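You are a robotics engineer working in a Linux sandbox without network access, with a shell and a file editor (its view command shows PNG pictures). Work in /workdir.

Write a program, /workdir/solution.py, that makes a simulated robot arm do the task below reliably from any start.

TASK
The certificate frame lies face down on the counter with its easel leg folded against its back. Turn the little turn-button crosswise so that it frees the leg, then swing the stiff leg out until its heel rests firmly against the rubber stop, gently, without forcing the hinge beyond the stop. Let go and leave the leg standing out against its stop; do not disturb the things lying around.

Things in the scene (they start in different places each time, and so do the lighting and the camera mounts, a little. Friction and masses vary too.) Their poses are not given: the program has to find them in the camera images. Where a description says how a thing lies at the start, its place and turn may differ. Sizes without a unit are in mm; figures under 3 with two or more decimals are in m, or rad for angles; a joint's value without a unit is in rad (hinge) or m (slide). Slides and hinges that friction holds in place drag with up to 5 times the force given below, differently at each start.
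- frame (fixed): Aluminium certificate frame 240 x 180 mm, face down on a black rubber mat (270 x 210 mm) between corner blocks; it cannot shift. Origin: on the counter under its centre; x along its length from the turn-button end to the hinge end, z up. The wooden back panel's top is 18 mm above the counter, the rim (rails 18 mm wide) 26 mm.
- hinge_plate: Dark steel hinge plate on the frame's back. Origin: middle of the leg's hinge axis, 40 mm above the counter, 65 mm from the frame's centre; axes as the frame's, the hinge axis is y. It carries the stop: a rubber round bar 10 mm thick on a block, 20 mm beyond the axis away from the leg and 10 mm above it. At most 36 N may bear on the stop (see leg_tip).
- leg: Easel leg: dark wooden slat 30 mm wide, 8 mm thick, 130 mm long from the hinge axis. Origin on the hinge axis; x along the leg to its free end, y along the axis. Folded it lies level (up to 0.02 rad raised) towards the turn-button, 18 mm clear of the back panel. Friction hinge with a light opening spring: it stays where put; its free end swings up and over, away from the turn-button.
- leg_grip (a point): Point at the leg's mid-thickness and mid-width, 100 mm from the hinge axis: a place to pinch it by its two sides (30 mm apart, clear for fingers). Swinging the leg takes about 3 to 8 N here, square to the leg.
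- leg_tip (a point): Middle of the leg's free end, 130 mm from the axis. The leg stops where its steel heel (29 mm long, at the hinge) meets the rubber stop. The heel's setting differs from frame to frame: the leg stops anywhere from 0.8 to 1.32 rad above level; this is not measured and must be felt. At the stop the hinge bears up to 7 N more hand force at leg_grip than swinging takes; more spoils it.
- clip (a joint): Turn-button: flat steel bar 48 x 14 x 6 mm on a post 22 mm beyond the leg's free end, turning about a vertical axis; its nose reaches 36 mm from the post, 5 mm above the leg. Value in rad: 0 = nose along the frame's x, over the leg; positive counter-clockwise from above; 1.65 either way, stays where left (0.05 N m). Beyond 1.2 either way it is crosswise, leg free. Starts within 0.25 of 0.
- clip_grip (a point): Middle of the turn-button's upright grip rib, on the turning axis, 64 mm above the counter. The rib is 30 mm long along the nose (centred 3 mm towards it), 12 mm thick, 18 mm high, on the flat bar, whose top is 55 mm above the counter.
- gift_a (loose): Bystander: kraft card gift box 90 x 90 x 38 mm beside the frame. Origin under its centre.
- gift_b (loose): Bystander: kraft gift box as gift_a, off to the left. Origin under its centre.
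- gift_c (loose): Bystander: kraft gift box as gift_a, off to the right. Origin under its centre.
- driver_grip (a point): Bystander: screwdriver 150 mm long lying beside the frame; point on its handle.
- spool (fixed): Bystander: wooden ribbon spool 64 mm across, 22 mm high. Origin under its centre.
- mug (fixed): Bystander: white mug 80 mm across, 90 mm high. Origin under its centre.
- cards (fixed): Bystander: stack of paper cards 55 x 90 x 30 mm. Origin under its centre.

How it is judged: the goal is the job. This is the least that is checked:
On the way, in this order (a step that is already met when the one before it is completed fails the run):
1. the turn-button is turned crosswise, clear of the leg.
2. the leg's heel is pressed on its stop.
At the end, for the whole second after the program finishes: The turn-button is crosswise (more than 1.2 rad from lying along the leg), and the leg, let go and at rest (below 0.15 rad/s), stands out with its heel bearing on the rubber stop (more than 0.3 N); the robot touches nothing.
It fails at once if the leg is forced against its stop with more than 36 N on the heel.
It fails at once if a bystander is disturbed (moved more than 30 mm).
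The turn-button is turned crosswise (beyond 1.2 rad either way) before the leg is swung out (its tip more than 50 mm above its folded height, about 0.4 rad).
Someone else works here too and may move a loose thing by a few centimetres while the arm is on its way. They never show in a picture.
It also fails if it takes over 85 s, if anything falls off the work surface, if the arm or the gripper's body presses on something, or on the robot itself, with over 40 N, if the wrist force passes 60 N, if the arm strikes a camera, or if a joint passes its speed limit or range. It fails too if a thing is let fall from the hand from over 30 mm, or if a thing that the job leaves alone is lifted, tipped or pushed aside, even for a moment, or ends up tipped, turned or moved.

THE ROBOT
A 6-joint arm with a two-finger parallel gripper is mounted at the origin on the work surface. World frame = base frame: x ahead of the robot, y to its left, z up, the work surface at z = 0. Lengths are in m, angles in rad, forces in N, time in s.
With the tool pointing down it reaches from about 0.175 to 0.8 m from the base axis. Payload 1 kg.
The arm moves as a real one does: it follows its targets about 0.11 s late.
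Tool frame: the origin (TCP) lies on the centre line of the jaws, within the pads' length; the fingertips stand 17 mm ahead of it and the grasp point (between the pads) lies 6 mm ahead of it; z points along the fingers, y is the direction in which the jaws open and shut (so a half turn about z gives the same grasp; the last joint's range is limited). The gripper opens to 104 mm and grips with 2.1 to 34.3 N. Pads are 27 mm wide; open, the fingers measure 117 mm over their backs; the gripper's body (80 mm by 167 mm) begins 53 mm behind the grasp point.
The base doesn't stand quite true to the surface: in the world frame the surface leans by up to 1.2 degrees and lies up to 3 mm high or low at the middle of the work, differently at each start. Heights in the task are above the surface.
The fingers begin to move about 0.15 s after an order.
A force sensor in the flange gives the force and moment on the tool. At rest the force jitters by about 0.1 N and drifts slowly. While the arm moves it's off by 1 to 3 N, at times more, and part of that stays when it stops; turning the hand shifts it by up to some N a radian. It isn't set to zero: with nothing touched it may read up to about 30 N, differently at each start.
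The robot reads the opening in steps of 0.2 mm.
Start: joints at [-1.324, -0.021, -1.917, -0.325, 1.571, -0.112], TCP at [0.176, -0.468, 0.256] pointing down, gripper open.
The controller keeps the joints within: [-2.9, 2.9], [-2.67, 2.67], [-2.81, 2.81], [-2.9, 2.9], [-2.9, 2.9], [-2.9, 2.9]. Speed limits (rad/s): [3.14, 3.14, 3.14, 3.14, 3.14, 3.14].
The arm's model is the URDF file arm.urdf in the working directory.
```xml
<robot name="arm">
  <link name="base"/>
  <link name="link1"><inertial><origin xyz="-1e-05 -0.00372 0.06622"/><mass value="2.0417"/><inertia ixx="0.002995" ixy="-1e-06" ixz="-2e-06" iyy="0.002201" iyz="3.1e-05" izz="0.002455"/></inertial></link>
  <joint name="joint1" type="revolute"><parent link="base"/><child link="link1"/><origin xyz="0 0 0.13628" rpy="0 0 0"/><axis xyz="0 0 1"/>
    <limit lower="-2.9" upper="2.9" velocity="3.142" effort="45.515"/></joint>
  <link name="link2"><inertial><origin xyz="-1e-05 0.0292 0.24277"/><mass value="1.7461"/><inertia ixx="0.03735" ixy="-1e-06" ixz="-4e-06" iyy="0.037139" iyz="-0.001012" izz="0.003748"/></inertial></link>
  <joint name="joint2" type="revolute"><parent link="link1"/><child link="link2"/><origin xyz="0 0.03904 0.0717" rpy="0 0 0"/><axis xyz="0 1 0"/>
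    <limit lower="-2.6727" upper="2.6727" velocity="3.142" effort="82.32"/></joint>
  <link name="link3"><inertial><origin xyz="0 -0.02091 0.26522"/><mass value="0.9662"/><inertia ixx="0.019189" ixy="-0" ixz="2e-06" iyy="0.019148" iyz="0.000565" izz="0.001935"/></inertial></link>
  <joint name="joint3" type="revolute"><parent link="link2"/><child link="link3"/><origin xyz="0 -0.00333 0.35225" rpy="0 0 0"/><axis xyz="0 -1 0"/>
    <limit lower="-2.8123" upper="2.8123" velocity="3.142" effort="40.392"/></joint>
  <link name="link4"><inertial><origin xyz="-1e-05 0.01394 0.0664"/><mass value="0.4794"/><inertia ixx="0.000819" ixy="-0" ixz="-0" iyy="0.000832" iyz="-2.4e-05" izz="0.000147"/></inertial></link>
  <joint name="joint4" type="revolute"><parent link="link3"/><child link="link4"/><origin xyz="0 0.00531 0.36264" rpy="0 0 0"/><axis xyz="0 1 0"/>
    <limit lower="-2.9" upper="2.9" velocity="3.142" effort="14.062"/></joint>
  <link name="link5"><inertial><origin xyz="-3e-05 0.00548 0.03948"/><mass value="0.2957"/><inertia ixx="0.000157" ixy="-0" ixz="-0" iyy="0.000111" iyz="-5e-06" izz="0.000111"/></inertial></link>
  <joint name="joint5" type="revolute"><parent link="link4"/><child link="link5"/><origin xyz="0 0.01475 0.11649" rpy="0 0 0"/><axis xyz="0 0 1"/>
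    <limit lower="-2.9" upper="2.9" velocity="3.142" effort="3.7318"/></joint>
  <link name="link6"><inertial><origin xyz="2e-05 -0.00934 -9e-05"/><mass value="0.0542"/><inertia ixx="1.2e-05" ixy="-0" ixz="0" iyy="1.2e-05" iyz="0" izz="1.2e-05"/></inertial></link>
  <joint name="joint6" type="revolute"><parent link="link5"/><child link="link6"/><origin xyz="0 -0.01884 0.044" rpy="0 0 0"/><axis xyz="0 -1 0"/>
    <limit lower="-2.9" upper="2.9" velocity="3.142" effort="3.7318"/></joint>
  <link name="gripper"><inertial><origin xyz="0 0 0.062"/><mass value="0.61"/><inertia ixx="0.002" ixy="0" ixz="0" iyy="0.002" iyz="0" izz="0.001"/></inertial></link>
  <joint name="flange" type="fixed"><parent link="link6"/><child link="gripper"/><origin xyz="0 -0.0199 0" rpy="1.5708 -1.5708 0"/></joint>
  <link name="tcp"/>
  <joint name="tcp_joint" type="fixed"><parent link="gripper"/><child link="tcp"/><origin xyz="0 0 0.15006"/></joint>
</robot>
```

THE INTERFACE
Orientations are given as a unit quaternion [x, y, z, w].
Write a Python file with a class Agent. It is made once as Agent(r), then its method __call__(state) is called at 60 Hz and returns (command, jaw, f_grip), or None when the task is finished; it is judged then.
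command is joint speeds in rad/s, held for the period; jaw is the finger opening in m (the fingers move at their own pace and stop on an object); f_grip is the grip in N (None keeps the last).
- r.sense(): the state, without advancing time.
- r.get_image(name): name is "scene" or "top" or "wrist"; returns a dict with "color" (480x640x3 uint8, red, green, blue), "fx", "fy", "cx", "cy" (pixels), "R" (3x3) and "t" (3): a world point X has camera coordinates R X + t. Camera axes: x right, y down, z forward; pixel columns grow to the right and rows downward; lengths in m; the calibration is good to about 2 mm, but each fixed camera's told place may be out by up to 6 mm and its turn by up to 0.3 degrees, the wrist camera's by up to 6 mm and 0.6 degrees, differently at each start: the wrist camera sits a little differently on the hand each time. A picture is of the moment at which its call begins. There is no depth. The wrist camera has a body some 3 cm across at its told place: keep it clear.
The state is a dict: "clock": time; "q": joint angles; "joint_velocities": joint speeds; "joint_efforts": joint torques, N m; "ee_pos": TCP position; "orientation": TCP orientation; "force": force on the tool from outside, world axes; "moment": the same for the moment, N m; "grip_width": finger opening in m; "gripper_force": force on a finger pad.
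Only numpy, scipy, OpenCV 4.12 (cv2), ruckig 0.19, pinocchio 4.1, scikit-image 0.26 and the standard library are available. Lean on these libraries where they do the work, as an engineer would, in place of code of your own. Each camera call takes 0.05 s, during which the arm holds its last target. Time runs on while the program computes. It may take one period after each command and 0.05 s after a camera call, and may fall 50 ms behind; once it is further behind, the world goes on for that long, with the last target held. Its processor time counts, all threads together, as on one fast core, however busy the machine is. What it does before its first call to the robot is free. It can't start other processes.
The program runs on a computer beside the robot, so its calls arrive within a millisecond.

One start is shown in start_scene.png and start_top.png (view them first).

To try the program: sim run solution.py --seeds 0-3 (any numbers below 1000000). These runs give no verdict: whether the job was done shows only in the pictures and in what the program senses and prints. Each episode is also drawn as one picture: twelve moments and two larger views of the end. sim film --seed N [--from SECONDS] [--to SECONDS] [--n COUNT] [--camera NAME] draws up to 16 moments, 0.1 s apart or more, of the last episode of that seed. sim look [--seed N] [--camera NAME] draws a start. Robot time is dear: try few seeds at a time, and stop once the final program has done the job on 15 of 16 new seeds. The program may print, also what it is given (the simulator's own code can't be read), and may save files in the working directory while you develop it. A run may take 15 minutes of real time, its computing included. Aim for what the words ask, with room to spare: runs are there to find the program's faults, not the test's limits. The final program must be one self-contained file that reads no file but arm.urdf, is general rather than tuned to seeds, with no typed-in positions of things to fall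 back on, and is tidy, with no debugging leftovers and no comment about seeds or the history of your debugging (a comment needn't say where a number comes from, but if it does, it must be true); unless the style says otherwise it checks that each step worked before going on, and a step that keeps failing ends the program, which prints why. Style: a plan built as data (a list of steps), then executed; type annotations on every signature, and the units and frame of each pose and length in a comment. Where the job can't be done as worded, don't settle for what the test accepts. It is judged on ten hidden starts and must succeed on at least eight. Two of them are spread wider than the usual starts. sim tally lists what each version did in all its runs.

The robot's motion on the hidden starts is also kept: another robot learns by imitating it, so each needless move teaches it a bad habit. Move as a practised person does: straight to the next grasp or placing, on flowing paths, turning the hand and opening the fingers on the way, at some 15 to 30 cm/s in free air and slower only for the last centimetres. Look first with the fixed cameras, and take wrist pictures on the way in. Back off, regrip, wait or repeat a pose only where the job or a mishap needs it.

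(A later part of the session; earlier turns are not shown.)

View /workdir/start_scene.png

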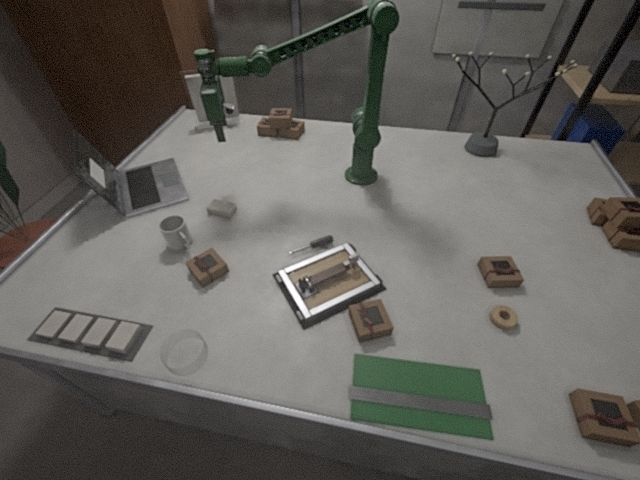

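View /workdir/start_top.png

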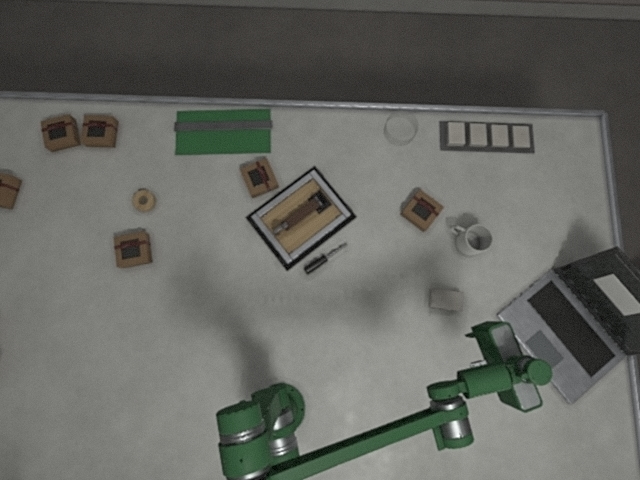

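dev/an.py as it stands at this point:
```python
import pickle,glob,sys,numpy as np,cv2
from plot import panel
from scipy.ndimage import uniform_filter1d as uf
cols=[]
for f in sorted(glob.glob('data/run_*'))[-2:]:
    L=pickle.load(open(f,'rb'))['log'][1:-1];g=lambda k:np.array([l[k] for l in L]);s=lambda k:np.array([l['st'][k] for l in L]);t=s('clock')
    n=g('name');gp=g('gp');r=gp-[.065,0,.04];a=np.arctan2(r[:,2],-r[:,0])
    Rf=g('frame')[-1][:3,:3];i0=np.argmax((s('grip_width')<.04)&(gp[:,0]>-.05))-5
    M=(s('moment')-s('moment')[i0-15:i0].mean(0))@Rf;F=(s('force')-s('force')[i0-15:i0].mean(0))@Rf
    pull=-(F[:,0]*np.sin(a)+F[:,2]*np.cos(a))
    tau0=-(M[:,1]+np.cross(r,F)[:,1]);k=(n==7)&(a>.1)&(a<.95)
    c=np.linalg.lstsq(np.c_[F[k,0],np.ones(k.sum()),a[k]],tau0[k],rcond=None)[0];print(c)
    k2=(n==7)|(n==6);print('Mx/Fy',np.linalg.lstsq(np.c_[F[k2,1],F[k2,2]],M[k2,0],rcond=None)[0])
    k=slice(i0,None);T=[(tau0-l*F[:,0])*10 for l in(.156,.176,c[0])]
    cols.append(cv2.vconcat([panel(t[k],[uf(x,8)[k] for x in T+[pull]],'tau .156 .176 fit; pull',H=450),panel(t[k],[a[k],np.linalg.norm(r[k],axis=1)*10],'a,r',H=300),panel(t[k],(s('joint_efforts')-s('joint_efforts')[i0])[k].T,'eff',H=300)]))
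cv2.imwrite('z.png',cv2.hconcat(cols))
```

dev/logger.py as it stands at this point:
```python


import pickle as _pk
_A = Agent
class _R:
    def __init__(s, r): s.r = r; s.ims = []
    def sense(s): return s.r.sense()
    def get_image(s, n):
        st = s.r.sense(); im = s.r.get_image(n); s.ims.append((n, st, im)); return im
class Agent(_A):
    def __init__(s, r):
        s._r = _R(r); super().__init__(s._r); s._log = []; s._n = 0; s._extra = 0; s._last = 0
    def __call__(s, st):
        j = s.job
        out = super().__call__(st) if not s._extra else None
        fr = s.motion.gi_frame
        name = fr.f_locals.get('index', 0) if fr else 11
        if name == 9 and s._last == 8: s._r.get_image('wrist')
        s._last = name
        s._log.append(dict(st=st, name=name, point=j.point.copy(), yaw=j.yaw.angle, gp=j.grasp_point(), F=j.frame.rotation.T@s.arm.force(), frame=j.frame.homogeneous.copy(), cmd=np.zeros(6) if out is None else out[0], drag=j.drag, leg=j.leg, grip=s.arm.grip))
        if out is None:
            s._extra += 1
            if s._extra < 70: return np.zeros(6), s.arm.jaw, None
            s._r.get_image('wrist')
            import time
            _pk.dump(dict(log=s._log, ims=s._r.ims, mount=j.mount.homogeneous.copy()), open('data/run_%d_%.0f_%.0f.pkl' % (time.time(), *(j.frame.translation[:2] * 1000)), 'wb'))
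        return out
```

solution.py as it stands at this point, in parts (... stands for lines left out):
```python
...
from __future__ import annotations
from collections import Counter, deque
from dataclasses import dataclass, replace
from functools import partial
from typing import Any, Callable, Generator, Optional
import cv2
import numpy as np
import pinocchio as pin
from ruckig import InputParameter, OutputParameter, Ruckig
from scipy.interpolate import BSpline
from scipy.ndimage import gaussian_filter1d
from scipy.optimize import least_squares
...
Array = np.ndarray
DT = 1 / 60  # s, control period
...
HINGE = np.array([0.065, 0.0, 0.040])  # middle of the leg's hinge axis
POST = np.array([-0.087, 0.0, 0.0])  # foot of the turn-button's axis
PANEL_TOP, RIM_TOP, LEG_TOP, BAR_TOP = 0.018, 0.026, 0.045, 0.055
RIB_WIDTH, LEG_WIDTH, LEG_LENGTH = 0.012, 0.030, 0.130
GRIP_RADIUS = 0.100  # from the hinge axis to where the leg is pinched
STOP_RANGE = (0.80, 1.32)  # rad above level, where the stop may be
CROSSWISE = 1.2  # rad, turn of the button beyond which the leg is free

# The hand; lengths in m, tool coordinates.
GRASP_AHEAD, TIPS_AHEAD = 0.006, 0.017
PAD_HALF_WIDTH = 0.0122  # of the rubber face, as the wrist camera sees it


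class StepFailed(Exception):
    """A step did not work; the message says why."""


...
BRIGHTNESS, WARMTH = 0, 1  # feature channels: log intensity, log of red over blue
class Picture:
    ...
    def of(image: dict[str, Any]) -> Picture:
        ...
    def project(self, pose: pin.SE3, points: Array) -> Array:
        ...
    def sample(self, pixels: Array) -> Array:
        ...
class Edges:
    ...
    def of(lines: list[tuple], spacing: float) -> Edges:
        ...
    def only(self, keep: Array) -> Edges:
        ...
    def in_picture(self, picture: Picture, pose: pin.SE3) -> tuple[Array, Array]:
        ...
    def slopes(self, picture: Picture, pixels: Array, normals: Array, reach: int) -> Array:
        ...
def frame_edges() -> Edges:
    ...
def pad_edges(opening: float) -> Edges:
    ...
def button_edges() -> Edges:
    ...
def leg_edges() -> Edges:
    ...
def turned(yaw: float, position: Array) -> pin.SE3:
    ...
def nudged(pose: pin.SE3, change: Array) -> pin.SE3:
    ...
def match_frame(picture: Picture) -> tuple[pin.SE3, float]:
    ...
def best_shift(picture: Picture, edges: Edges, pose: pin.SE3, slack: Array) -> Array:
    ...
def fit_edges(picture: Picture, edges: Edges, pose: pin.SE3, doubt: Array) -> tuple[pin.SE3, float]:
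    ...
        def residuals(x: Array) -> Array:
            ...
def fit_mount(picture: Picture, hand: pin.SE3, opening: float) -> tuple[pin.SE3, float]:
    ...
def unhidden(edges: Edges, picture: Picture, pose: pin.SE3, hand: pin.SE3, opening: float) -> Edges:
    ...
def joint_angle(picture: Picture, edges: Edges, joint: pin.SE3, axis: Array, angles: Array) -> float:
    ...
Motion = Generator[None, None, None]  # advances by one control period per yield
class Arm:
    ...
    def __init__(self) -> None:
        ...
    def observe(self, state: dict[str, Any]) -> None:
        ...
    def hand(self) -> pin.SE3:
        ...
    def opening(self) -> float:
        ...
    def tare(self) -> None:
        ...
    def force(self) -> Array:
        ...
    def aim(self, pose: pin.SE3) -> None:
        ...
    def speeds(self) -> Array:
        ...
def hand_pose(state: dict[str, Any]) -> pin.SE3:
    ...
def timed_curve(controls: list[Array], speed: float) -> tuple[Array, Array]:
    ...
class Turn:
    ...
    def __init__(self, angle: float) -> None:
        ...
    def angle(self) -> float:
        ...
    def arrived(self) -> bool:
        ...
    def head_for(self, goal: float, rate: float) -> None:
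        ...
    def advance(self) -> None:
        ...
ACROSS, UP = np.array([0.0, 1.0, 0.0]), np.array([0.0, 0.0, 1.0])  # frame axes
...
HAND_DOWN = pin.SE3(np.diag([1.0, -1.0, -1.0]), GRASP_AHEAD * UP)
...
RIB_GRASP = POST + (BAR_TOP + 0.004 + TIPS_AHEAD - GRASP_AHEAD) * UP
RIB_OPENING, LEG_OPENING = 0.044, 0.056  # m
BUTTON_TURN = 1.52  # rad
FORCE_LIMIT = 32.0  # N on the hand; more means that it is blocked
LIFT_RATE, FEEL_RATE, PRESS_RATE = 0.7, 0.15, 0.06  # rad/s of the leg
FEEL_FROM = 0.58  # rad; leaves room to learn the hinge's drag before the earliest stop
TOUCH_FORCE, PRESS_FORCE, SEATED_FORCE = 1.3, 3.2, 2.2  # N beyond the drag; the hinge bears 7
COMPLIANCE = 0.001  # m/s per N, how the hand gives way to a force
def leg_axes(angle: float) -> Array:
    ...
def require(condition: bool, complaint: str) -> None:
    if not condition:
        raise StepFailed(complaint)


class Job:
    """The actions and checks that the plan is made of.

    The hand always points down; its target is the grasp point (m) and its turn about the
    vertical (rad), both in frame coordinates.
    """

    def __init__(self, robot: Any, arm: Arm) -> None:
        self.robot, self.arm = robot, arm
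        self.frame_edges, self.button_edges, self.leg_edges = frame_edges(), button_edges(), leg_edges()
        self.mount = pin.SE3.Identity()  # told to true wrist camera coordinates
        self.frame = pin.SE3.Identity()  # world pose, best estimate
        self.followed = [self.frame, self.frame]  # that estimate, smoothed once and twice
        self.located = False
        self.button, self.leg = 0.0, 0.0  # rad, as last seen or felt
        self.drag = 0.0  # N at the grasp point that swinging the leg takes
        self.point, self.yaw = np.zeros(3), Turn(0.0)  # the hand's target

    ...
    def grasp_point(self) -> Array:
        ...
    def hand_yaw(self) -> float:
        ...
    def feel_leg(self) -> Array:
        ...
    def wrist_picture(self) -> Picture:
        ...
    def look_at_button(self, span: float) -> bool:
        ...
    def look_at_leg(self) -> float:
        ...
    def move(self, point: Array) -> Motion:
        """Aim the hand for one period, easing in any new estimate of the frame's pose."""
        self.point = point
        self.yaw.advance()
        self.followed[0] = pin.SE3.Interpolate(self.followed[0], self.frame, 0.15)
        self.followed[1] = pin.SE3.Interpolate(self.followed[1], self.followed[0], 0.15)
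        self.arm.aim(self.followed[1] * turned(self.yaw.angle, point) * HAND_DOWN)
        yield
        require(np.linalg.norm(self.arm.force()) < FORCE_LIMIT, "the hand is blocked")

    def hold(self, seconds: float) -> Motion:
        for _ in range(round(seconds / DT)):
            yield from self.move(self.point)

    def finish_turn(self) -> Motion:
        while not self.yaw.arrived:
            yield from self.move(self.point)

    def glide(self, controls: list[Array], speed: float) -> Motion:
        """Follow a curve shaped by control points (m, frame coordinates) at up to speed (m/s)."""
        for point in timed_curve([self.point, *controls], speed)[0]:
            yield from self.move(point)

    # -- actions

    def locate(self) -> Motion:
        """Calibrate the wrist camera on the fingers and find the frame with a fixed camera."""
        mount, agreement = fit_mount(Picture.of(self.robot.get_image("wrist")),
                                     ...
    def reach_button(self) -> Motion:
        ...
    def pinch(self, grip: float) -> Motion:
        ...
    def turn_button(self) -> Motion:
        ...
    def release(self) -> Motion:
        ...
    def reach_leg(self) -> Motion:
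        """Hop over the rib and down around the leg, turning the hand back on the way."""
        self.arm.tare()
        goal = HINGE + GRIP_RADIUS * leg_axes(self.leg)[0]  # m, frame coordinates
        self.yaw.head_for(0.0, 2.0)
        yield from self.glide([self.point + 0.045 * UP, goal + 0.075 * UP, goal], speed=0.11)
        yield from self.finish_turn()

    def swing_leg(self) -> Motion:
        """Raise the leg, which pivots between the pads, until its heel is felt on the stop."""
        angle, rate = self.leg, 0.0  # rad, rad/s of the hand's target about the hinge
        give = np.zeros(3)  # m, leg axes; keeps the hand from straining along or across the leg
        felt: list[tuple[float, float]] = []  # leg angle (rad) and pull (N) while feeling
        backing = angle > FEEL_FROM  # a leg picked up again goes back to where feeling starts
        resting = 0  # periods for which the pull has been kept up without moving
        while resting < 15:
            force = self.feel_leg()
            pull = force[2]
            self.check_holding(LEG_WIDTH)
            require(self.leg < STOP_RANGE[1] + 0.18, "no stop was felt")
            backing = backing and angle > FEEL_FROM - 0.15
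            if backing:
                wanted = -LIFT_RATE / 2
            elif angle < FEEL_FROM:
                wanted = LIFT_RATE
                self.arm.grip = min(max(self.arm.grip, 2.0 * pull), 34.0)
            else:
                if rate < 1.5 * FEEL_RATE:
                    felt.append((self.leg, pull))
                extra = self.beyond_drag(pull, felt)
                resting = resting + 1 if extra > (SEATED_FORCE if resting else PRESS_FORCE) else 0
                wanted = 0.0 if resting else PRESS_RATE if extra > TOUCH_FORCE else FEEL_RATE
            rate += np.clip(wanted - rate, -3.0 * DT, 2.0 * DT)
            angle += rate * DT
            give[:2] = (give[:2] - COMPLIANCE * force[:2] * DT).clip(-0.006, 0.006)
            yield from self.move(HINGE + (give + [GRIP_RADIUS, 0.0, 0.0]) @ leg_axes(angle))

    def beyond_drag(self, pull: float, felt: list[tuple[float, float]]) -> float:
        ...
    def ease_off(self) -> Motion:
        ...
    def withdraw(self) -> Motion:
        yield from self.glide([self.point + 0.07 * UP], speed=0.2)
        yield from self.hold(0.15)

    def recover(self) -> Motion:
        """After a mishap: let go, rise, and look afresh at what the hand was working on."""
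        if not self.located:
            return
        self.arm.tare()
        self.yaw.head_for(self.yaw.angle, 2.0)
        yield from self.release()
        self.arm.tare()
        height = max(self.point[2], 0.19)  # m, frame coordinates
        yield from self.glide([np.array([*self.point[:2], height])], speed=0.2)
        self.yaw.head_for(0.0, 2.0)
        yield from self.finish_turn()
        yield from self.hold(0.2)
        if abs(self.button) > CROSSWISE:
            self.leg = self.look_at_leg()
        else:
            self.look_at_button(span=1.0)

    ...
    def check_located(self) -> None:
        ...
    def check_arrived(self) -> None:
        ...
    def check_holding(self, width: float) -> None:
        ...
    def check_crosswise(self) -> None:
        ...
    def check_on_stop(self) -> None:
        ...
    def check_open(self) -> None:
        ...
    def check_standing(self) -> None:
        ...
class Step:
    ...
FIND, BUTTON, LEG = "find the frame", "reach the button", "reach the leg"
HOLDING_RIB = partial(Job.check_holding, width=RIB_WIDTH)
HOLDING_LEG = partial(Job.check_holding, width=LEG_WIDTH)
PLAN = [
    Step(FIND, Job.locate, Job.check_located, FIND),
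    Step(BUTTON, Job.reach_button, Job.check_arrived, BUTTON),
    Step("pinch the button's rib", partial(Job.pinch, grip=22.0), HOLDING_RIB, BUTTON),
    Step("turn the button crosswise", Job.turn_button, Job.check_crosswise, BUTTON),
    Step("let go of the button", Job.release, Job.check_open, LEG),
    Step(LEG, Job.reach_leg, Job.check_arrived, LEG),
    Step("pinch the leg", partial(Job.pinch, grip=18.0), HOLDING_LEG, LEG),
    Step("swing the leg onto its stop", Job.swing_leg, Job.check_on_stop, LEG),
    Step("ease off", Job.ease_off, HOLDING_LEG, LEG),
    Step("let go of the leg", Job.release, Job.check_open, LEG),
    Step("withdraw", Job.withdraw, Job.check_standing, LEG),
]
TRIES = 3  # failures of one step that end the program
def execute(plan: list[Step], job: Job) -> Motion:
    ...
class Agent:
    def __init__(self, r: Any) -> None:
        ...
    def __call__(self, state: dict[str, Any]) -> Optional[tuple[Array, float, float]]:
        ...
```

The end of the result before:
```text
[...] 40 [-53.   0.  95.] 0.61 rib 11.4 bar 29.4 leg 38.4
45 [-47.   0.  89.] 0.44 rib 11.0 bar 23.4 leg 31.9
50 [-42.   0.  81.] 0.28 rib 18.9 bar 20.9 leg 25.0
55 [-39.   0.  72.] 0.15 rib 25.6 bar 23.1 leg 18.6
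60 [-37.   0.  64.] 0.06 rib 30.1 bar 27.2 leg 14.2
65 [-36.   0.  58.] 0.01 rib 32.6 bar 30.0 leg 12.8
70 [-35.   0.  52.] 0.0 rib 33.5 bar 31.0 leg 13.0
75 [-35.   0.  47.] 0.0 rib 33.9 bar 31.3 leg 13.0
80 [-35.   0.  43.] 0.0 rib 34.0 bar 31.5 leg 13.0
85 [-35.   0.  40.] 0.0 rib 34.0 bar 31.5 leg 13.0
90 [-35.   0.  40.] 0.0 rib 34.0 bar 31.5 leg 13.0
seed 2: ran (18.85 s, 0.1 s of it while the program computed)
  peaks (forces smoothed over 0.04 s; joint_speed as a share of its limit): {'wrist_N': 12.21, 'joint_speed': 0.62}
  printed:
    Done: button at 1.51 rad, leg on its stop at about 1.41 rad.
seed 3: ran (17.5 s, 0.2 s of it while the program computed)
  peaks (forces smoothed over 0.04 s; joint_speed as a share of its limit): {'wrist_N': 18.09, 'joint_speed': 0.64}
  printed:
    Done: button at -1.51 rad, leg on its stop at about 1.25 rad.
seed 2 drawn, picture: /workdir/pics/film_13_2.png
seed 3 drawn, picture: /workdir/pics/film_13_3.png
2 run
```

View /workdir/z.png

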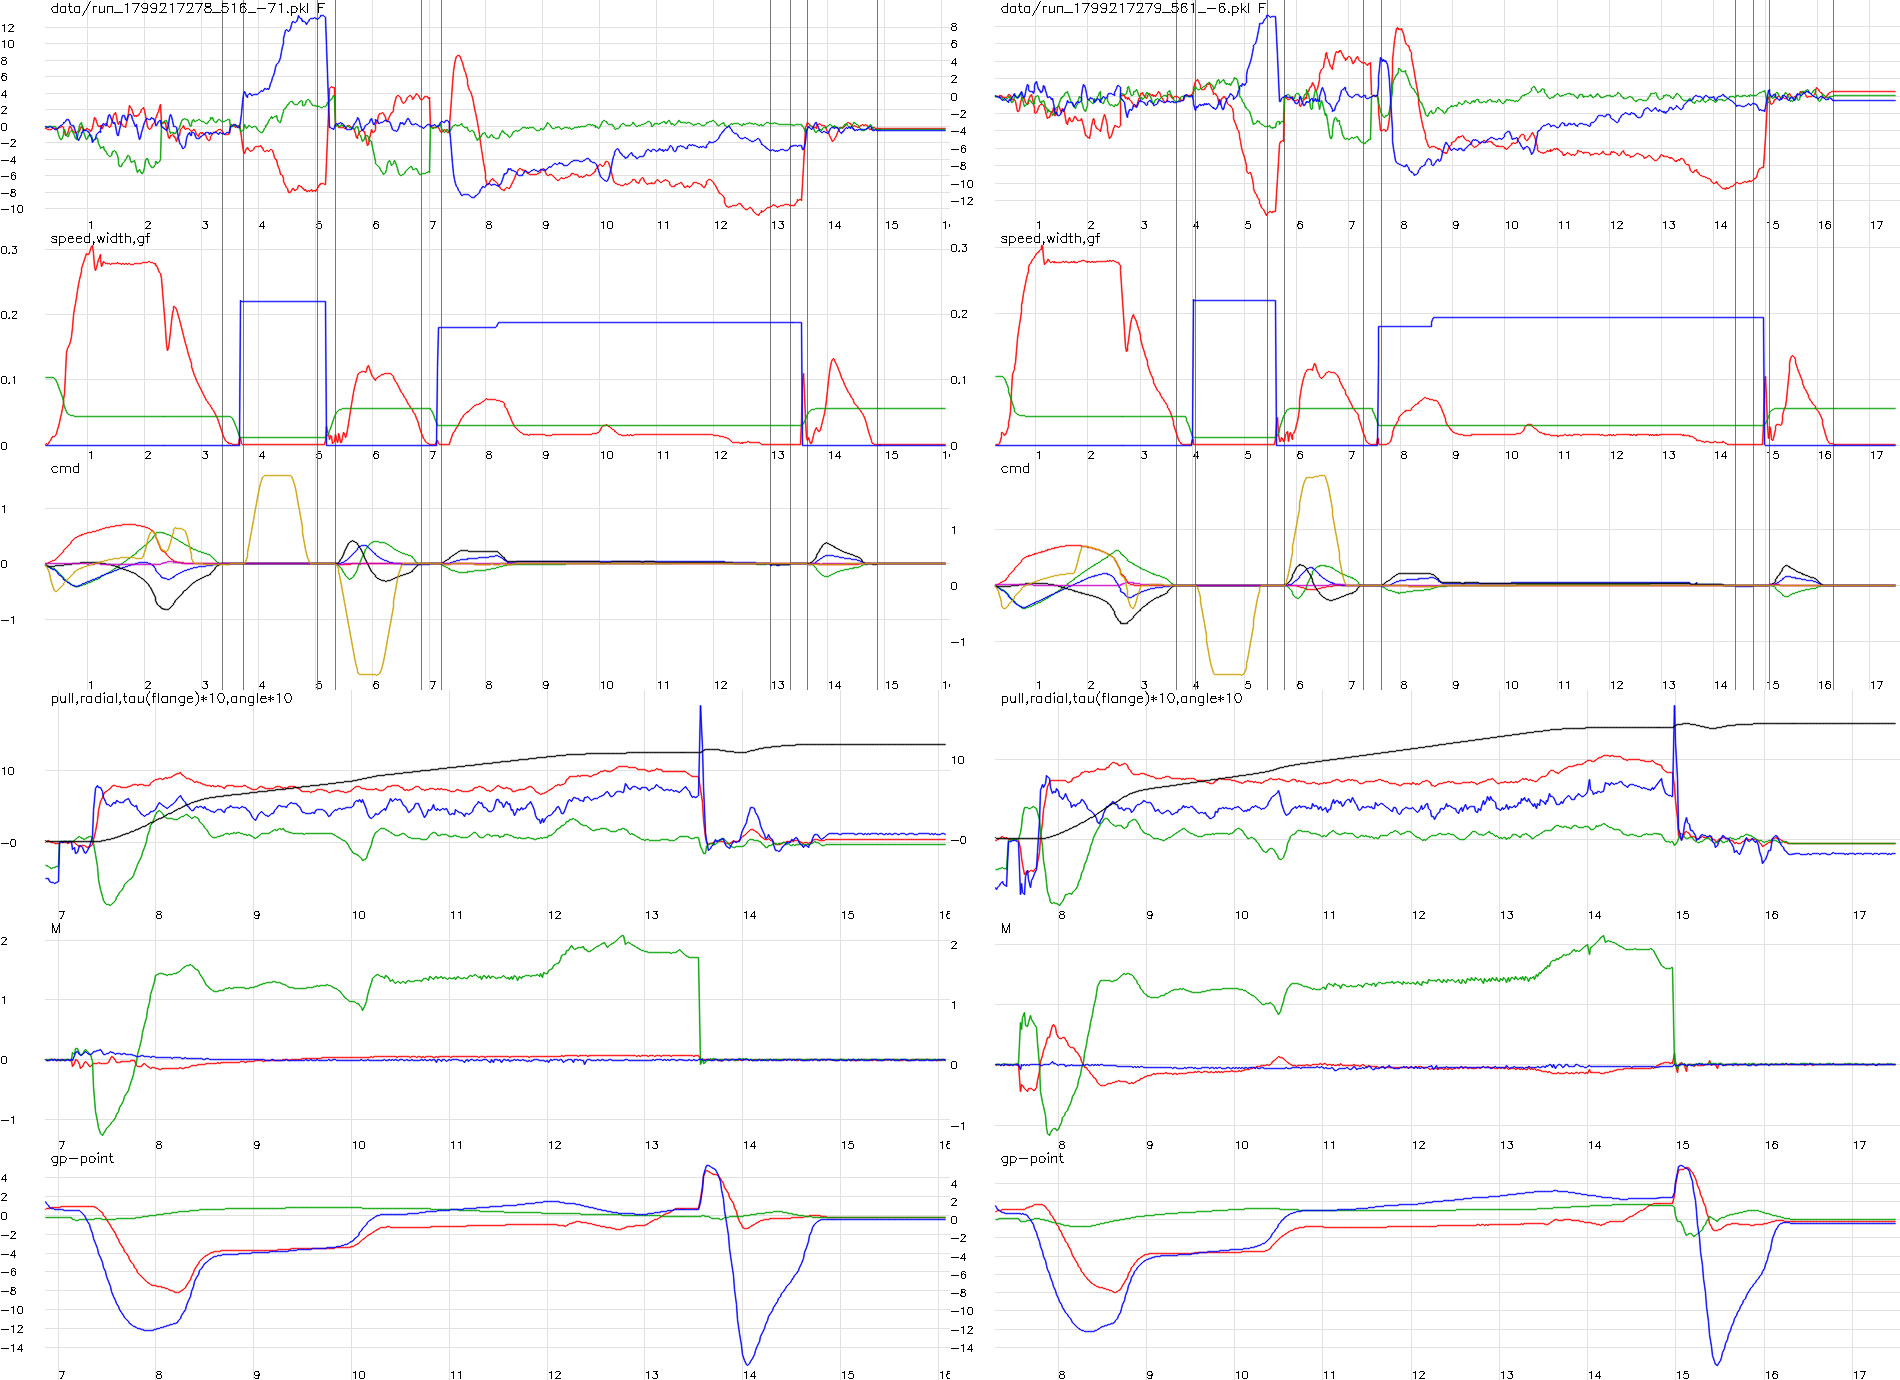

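```bash
cd /workdir; cat > dev/leg.py <<'E'
import sys,glob,pickle;sys.path.insert(0,'.')
from solution import *
np.set_printoptions(precision=3,suppress=True,linewidth=200)
N=int(sys.argv[1]);rows=[]
for f in sorted(glob.glob('data/run_*'))[-N:]:
    d=pickle.load(open(f,'rb'));m=pin.SE3(d['mount']);L=d['log'];fr=pin.SE3(L[-1]['frame']);row=[];out=[]
    for n,st,im in d['ims'][-3:]:
        P=Picture.of(im);P=replace(P,from_world=m*P.from_world)
        e=unhidden(frame_edges(),P,fr,hand_pose(st),st['grip_width']);e=e.only(abs(e.points[:,2]-LEG_TOP)>1e-4)
        p,ag=fit_edges(P,e,fr,np.array([.004,.004,.003,.006,.006,.01]))
        a=joint_angle(P,leg_edges(),fr*turned(0,HINGE),ACROSS,np.arange(0,1.5,.01));a2=joint_angle(P,leg_edges(),p*turned(0,HINGE),ACROSS,np.arange(0,1.5,.002))
        out.append((a,a2,*((fr.actInv(p).act(HINGE)-HINGE)*1000).round(1)))
        I=im['color'][...,::-1].copy();I=np.clip(255*(I/255.)**.7,0,255).astype(np.uint8)
        for u in np.r_[P.project(p*turned(0,HINGE)*pin.SE3(pin.exp3(a2*ACROSS),np.zeros(3)),leg_edges().points[::2]),P.project(p,e.points)]: cv2.circle(I,tuple(u.round().astype(int)),1,(0,0,255),-1)
        row.append(I)
    print(f,'felt %.3f drag %.1f'%(L[-1]['leg'],L[-1]['drag']));print(np.array(out));rows.append(cv2.hconcat(row))
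cv2.imwrite('z.png',cv2.vconcat(rows[:3]))
E
python dev/leg.py 2
```

View /workdir/z.png

```text
data/run_1799217278_516_-71.pkl felt 1.251 drag 7.4
[[ 1.13   1.106 -0.    -0.4    1.6  ]
 [ 1.12   1.128 -0.2   -0.2    1.2  ]
 [ 1.12   1.128 -0.2   -0.2    1.2  ]]
data/run_1799217279_561_-6.pkl felt 1.410 drag 7.1
[[ 1.26   1.216  0.4   -0.9    0.8  ]
 [ 1.27   1.204  0.3   -1.1    0.6  ]
 [ 1.27   1.206  0.3   -1.1    0.6  ]]
```

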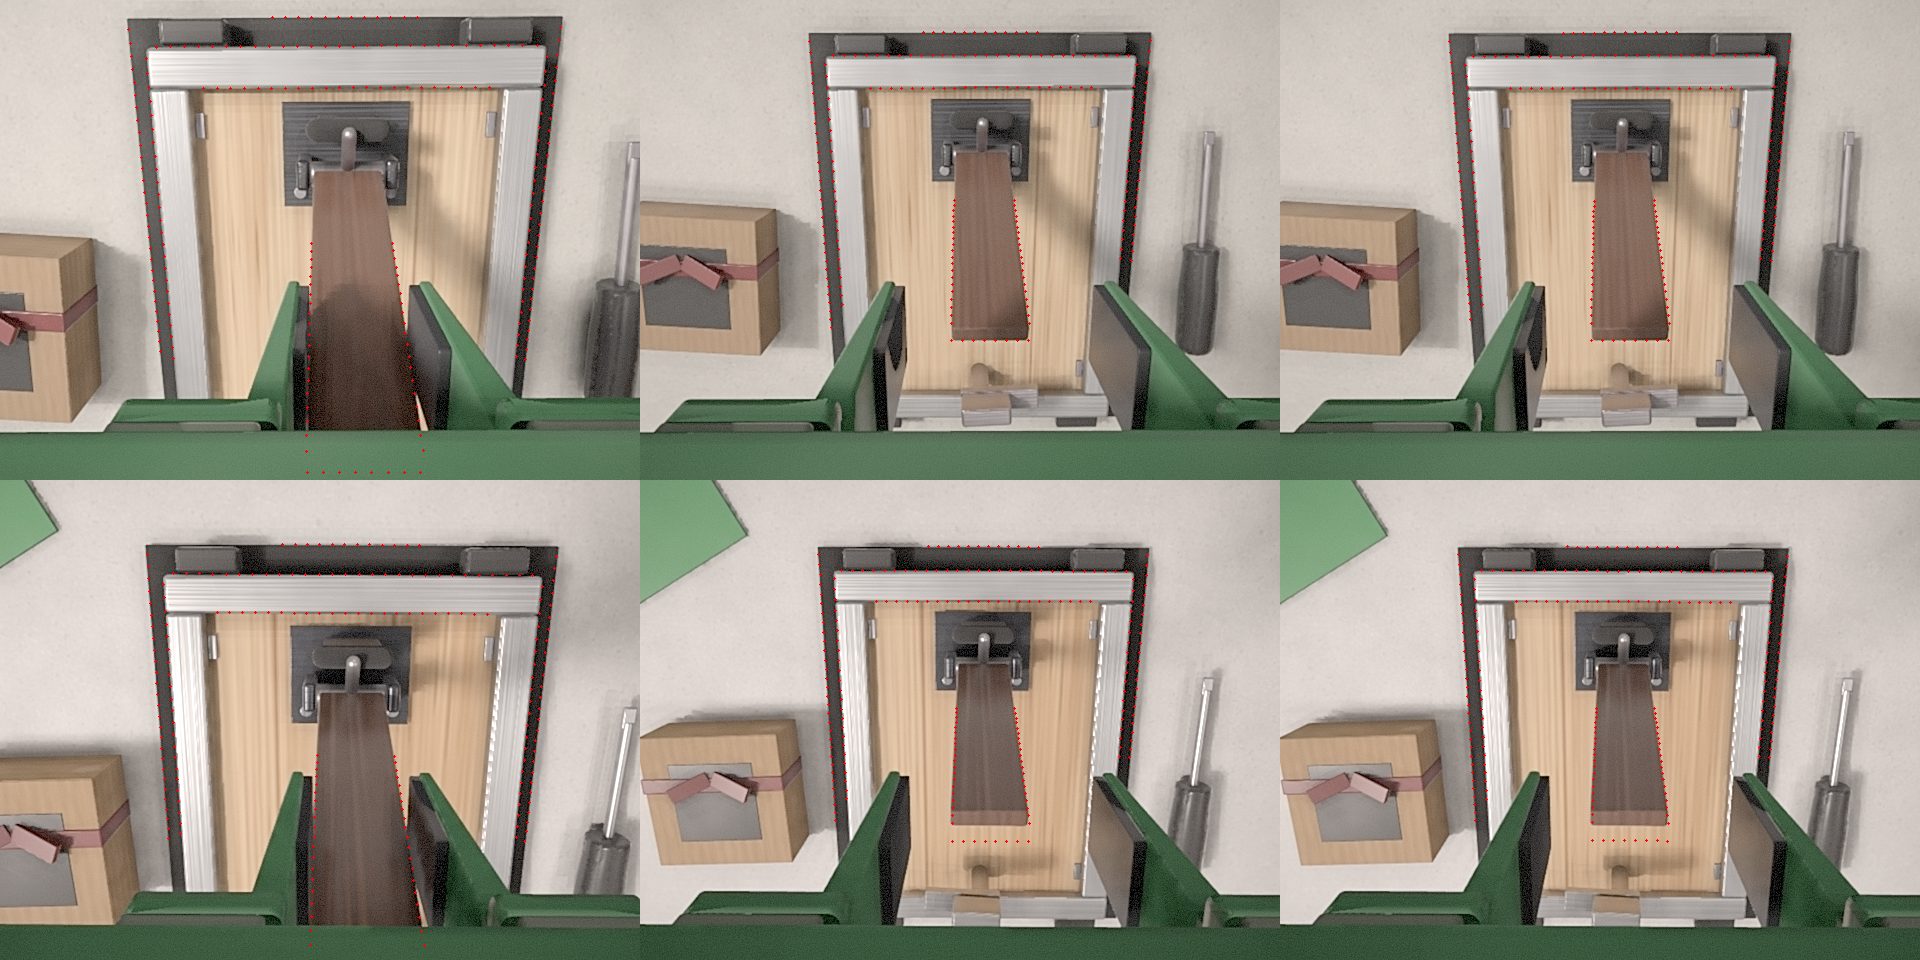

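```bash
cd /workdir; python - <<'E'
s=open('solution.py').read()
def rep(a,b,n=1):
    global s
    assert s.count(a)>=1,a
    s=s.replace(a,b)
rep("GRASP_AHEAD, TIPS_AHEAD = 0.006, 0.017\n","TIPS_AHEAD = 0.017\nGRASP_AHEAD = 0.002  # the grasp point used here: deep in the pads, as the leg creeps outwards\n")
rep('''    The hand always points down; its target is the grasp point (m) and its turn about the
    vertical (rad), both in frame coordinates.
''','''    The hand's target is given in frame coordinates: the grasp point (m), the yaw about the
    vertical (rad), and the tilt about the hinge's direction (rad, 0 with the fingers down).
''')
rep("self.point, self.yaw = np.zeros(3), Turn(0.0)  # the hand's target","self.point, self.yaw, self.tilt = np.zeros(3), Turn(0.0), 0.0  # the hand's target")
rep("        self.arm.aim(self.followed[1] * turned(self.yaw.angle, point) * HAND_DOWN)\n",
"""        target = pin.SE3(pin.rpy.rpyToMatrix(0.0, self.tilt, self.yaw.angle), point)
        self.arm.aim(self.followed[1] * target * HAND_DOWN)
""")
rep('''    def glide(self, controls: list[Array], speed: float) -> Motion:
        """Follow a curve shaped by control points (m, frame coordinates) at up to speed (m/s)."""
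        for point in timed_curve([self.point, *controls], speed)[0]:
            yield from self.move(point)
''','''    def glide(self, controls: list[Array], speed: float, tilt: float) -> Motion:
        """Follow a curve shaped by control points (m, frame coordinates) at up to speed (m/s),
        arriving with the given tilt (rad)."""
        path, left = timed_curve([self.point, *controls], speed)
        change = self.tilt - tilt
        for point, rest in zip(path, left):
            self.tilt = tilt + change * rest / left[0]
            yield from self.move(point)

    def tilt_for(self, angle: float) -> float:
        """Tilt (rad) for holding the leg at angle (rad).

        The hand turns with the leg at first, so that the pinch does not slip. It then keeps
        its tilt and lets the leg pivot between the pads: the arm could not reach round much
        further, and a hand that does not turn feels the stop best.
        """
        distance = np.linalg.norm(self.frame.act(HINGE)[:2])  # m from the base axis
        most, blend = np.interp(distance, [0.68, 0.78], [0.55, 0.15]), 0.03  # rad
        return float(most - blend * np.logaddexp(0.0, (most - angle) / blend))
''')
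rep("""goal + 0.075 * UP, goal], speed=0.11)""","""goal + 0.075 * UP, goal], speed=0.11,
                              tilt=self.tilt_for(self.leg))""")
rep('''"""Raise the leg, which pivots between the pads, until its heel is felt on the stop."""''','''"""Raise the leg until its heel is felt to press on the stop."""''')
rep("""            give[:2] = (give""","""            self.tilt = self.tilt_for(angle)
            give[:2] = (give""")
rep("self.glide([self.point + 0.07 * UP], speed=0.2)","self.glide([self.point + 0.07 * UP], speed=0.2, tilt=self.tilt)")
rep("""        height = max(self.point[2], 0.19)  # m, frame coordinates
        yield from self.glide([np.array([*self.point[:2], height])], speed=0.2)
""","""        height = max(self.point[2] + 0.05, 0.19)  # m, frame coordinates
        yield from self.glide([np.array([*self.point[:2], height])], speed=0.15, tilt=0.0)
""")
rep("grip=18.0","grip=20.0")
open('solution.py','w').write(s)
E
sed 's/if name == 9 and s._last == 8:/if (name == 9 and s._last == 8) or (name==7 and len(s._log)%40==0 and j.leg<1.0):/' dev/logger.py > dev/logger2.py
cat solution.py dev/logger2.py > dev/try3.py; sim run dev/try3.py --seeds 2-3; python dev/plot.py 2; cp z.png z2.png
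cat > dev/slip.py <<'E'
import sys,glob,pickle;sys.path.insert(0,'.')
from solution import *
for f in sorted(glob.glob('data/run_*'))[-int(sys.argv[1]):]:
    d=pickle.load(open(f,'rb'));m=pin.SE3(d['mount']);L=d['log'];fr=pin.SE3(L[-1]['frame'])
    for n,st,im in d['ims'][3:]:
        P=Picture.of(im);P=replace(P,from_world=m*P.from_world);x,_,z=fr.actInv(hand_pose(st).act(np.array([0,0,GRASP_AHEAD])))-HINGE
        h=np.arctan2(z,-x);e=leg_edges()
        a=joint_angle(P,e,fr*turned(0,HINGE),ACROSS,np.arange(0,1.5,.005))
        print('%.1f hand %.3f r %.3f leg %.3f diff %.3f'%(st['clock'],h,np.hypot(x,z),a,h-a))
    print()
E
python dev/slip.py 2; python dev/leg.py 2
```

View /workdir/z2.png

View /workdir/z.png

```text
seed 2: ran (19.47 s, 0.35 s of it while the program computed)
  peaks (forces smoothed over 0.04 s; joint_speed as a share of its limit): {'wrist_N': 15.73, 'joint_speed': 0.62}
  printed:
    Done: button at 1.51 rad, leg on its stop at about 1.36 rad.
seed 3: ran (17.81 s, 0.57 s of it while the program computed)
  peaks (forces smoothed over 0.04 s; joint_speed as a share of its limit): {'wrist_N': 15.85, 'joint_speed': 0.64}
  printed:
    Done: button at -1.51 rad, leg on its stop at about 1.19 rad.
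seed 2 drawn, picture: /workdir/pics/film_15_2.png
seed 3 drawn, picture: /workdir/pics/film_15_3.png
2 run
7.9 hand 0.073 r 0.100 leg 0.605 diff -0.532
8.6 hand 0.509 r 0.101 leg 0.270 diff 0.239
9.3 hand 0.708 r 0.101 leg 0.460 diff 0.248
10.1 hand 0.827 r 0.101 leg 0.515 diff 0.312
10.8 hand 0.925 r 0.101 leg 0.895 diff 0.030
13.6 hand 1.189 r 0.102 leg 1.125 diff 0.064
15.1 hand 1.343 r 0.170 leg 1.085 diff 0.258
16.4 hand 1.344 r 0.170 leg 1.090 diff 0.254

8.5 hand 0.207 r 0.100 leg 0.000 diff 0.207
9.2 hand 0.567 r 0.100 leg 0.565 diff 0.002
9.9 hand 0.666 r 0.099 leg 0.650 diff 0.016
10.7 hand 0.771 r 0.098 leg 0.750 diff 0.021
11.4 hand 0.877 r 0.098 leg 0.845 diff 0.032
12.1 hand 0.983 r 0.097 leg 0.935 diff 0.048
15.4 hand 1.356 r 0.095 leg 1.255 diff 0.101
16.9 hand 1.484 r 0.166 leg 1.250 diff 0.234
18.1 hand 1.484 r 0.166 leg 1.250 diff 0.234

data/run_1799217439_516_-71.pkl felt 1.189 drag 6.9
[[ 1.12   1.044  2.2   -0.7    1.1  ]
 [ 1.09   1.108 -0.3   -0.     1.1  ]
 [ 1.09   1.108 -0.2   -0.     1.2  ]]
data/run_1799217444_561_-6.pkl felt 1.356 drag 1.5
[[ 1.26  1.24  1.1  -0.5   0.6 ]
 [ 1.25  1.22 -0.1  -0.6   1.  ]
 [ 1.25  1.22 -0.1  -0.6   1.  ]]
```

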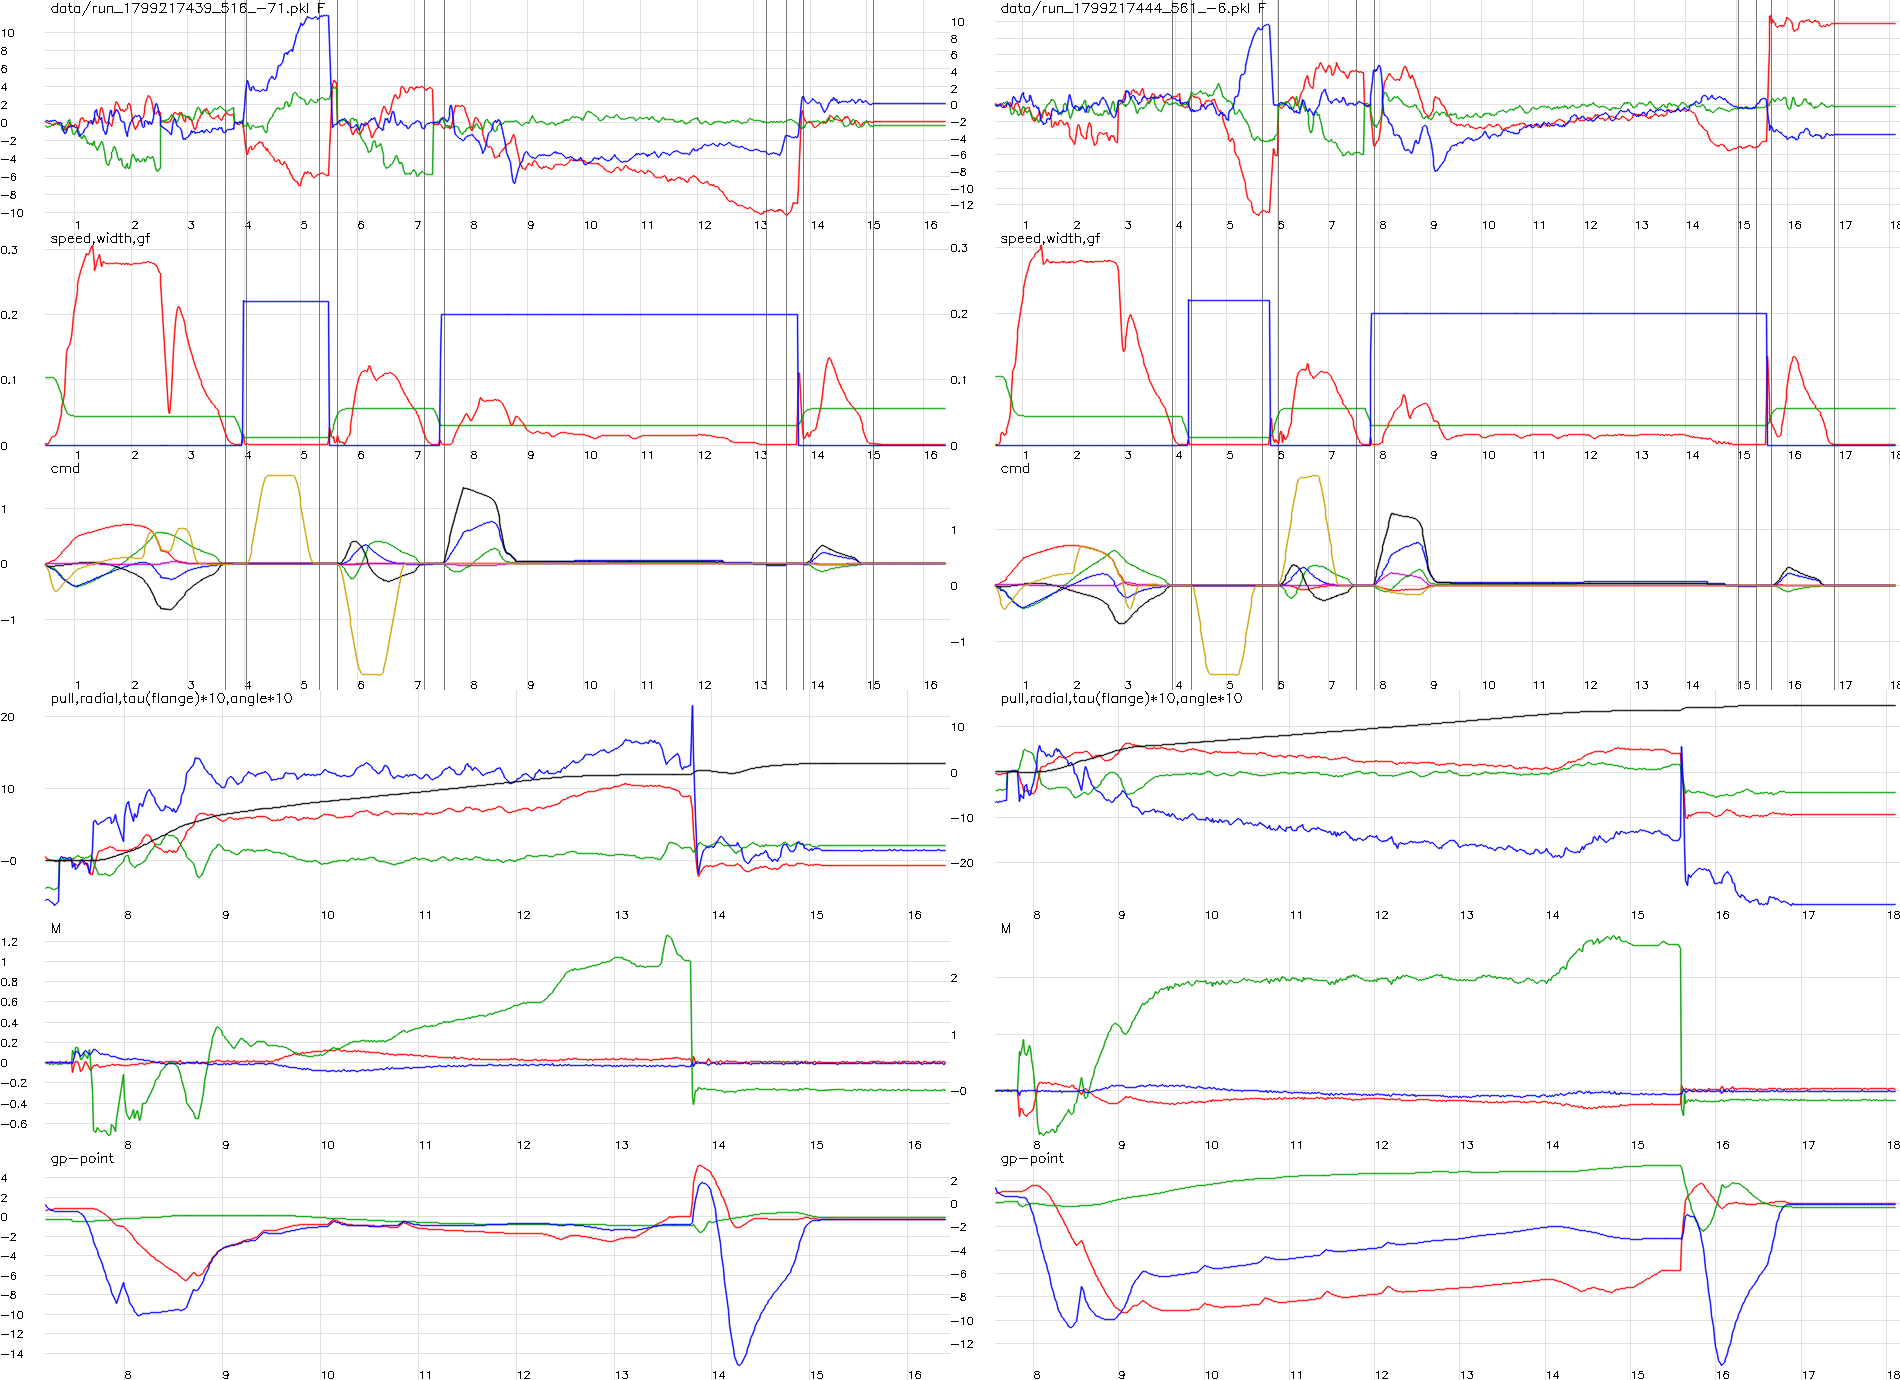

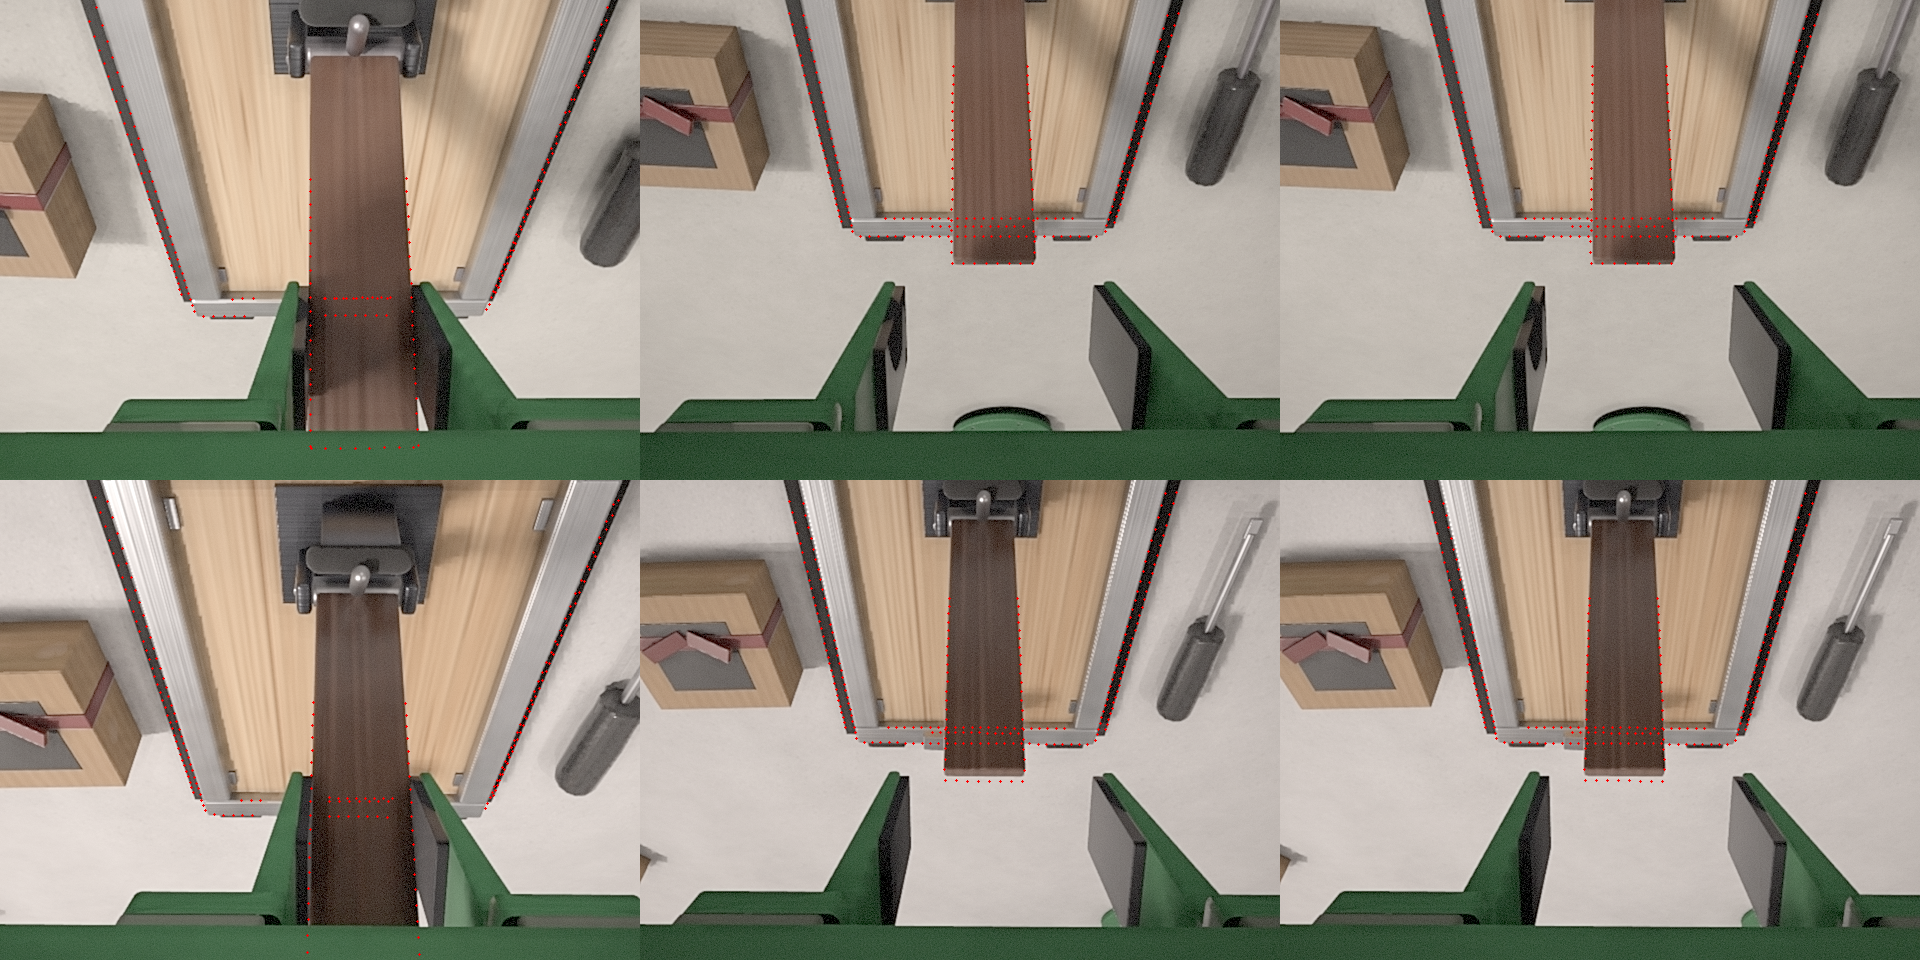

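```bash
cd /workdir; cat > dev/bias.py <<'E'
import sys,glob,pickle;sys.path.insert(0,'.')
from solution import *
np.set_printoptions(precision=2,suppress=True,linewidth=200)
for f in sorted(glob.glob('data/run_*'))[-int(sys.argv[1]):]:
    L=pickle.load(open(f,'rb'))['log'];print(f)
    for key in('force','moment'):
        K=[l for l in L if l['name'] in(1,5,10,11)]
        R=np.array([hand_pose(l['st']).rotation for l in K]);F=np.array([l['st'][key] for l in K])
        A=np.concatenate([R,np.tile(np.eye(3),(len(K),1,1))],2).reshape(-1,6)
        x=np.linalg.solve(A.T@A+1e-2*np.eye(6),A.T@F.ravel());print(key,'tool',x[:3],'world',x[3:],'rms',(A@x-F.ravel()).std().round(2),'end',(A@x-F.ravel()).reshape(-1,3)[-30:].mean(0))
E
python dev/bias.py 6
```

```text
data/run_1799216951_562_66.pkl
force tool [ 7.18 -1.81  1.33] world [-2.63 -5.65 -3.64] rms 0.83 end [-0.07 -0.08 -0.11]
moment tool [ 0.03 -0.03 -0.15] world [-0.01  0.02 -0.16] rms 0.02 end [0.   0.   0.02]
data/run_1799216954_514_207.pkl
force tool [-9.34 -5.5  13.64] world [ 4.17  1.79 -7.42] rms 0.75 end [ 0.05  0.18 -0.25]
moment tool [-0.   -0.36 -0.24] world [ 0.06 -0.14 -0.16] rms 0.02 end [0.01 0.   0.02]
data/run_1799217278_516_-71.pkl
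force tool [-1.01 -1.7   7.6 ] world [ 4.28 -1.77  8.  ] rms 0.7 end [-0.06  0.05  0.29]
moment tool [0.02 0.01 0.03] world [-0.01 -0.04  0.05] rms 0.01 end [ 0.   -0.    0.01]
data/run_1799217279_561_-6.pkl
force tool [ 2.17 -1.94 11.51] world [-3.16 -3.76 -6.51] rms 0.69 end [-0.11 -0.02  0.3 ]
moment tool [ 0.26  0.03 -0.08] world [ 0.04 -0.01 -0.06] rms 0.02 end [-0. -0. -0.]
data/run_1799217439_516_-71.pkl
force tool [-0.65 -1.68  0.19] world [ 4.19 -1.57  0.62] rms 0.67 end [-0.16  0.03  0.08]
moment tool [-0.07  0.07 -0.01] world [ 0.07 -0.12  0.  ] rms 0.06 end [0.04 0.13 0.04]
data/run_1799217444_561_-6.pkl
force tool [ 2.37 -1.71 -1.08] world [ -3.17  -3.4  -19.06] rms 0.7 end [0.02 0.03 0.19]
moment tool [ 0.2   0.06 -0.06] world [ 0.08 -0.06 -0.01] rms 0.06 end [ 0.03  0.11 -0.07]
```

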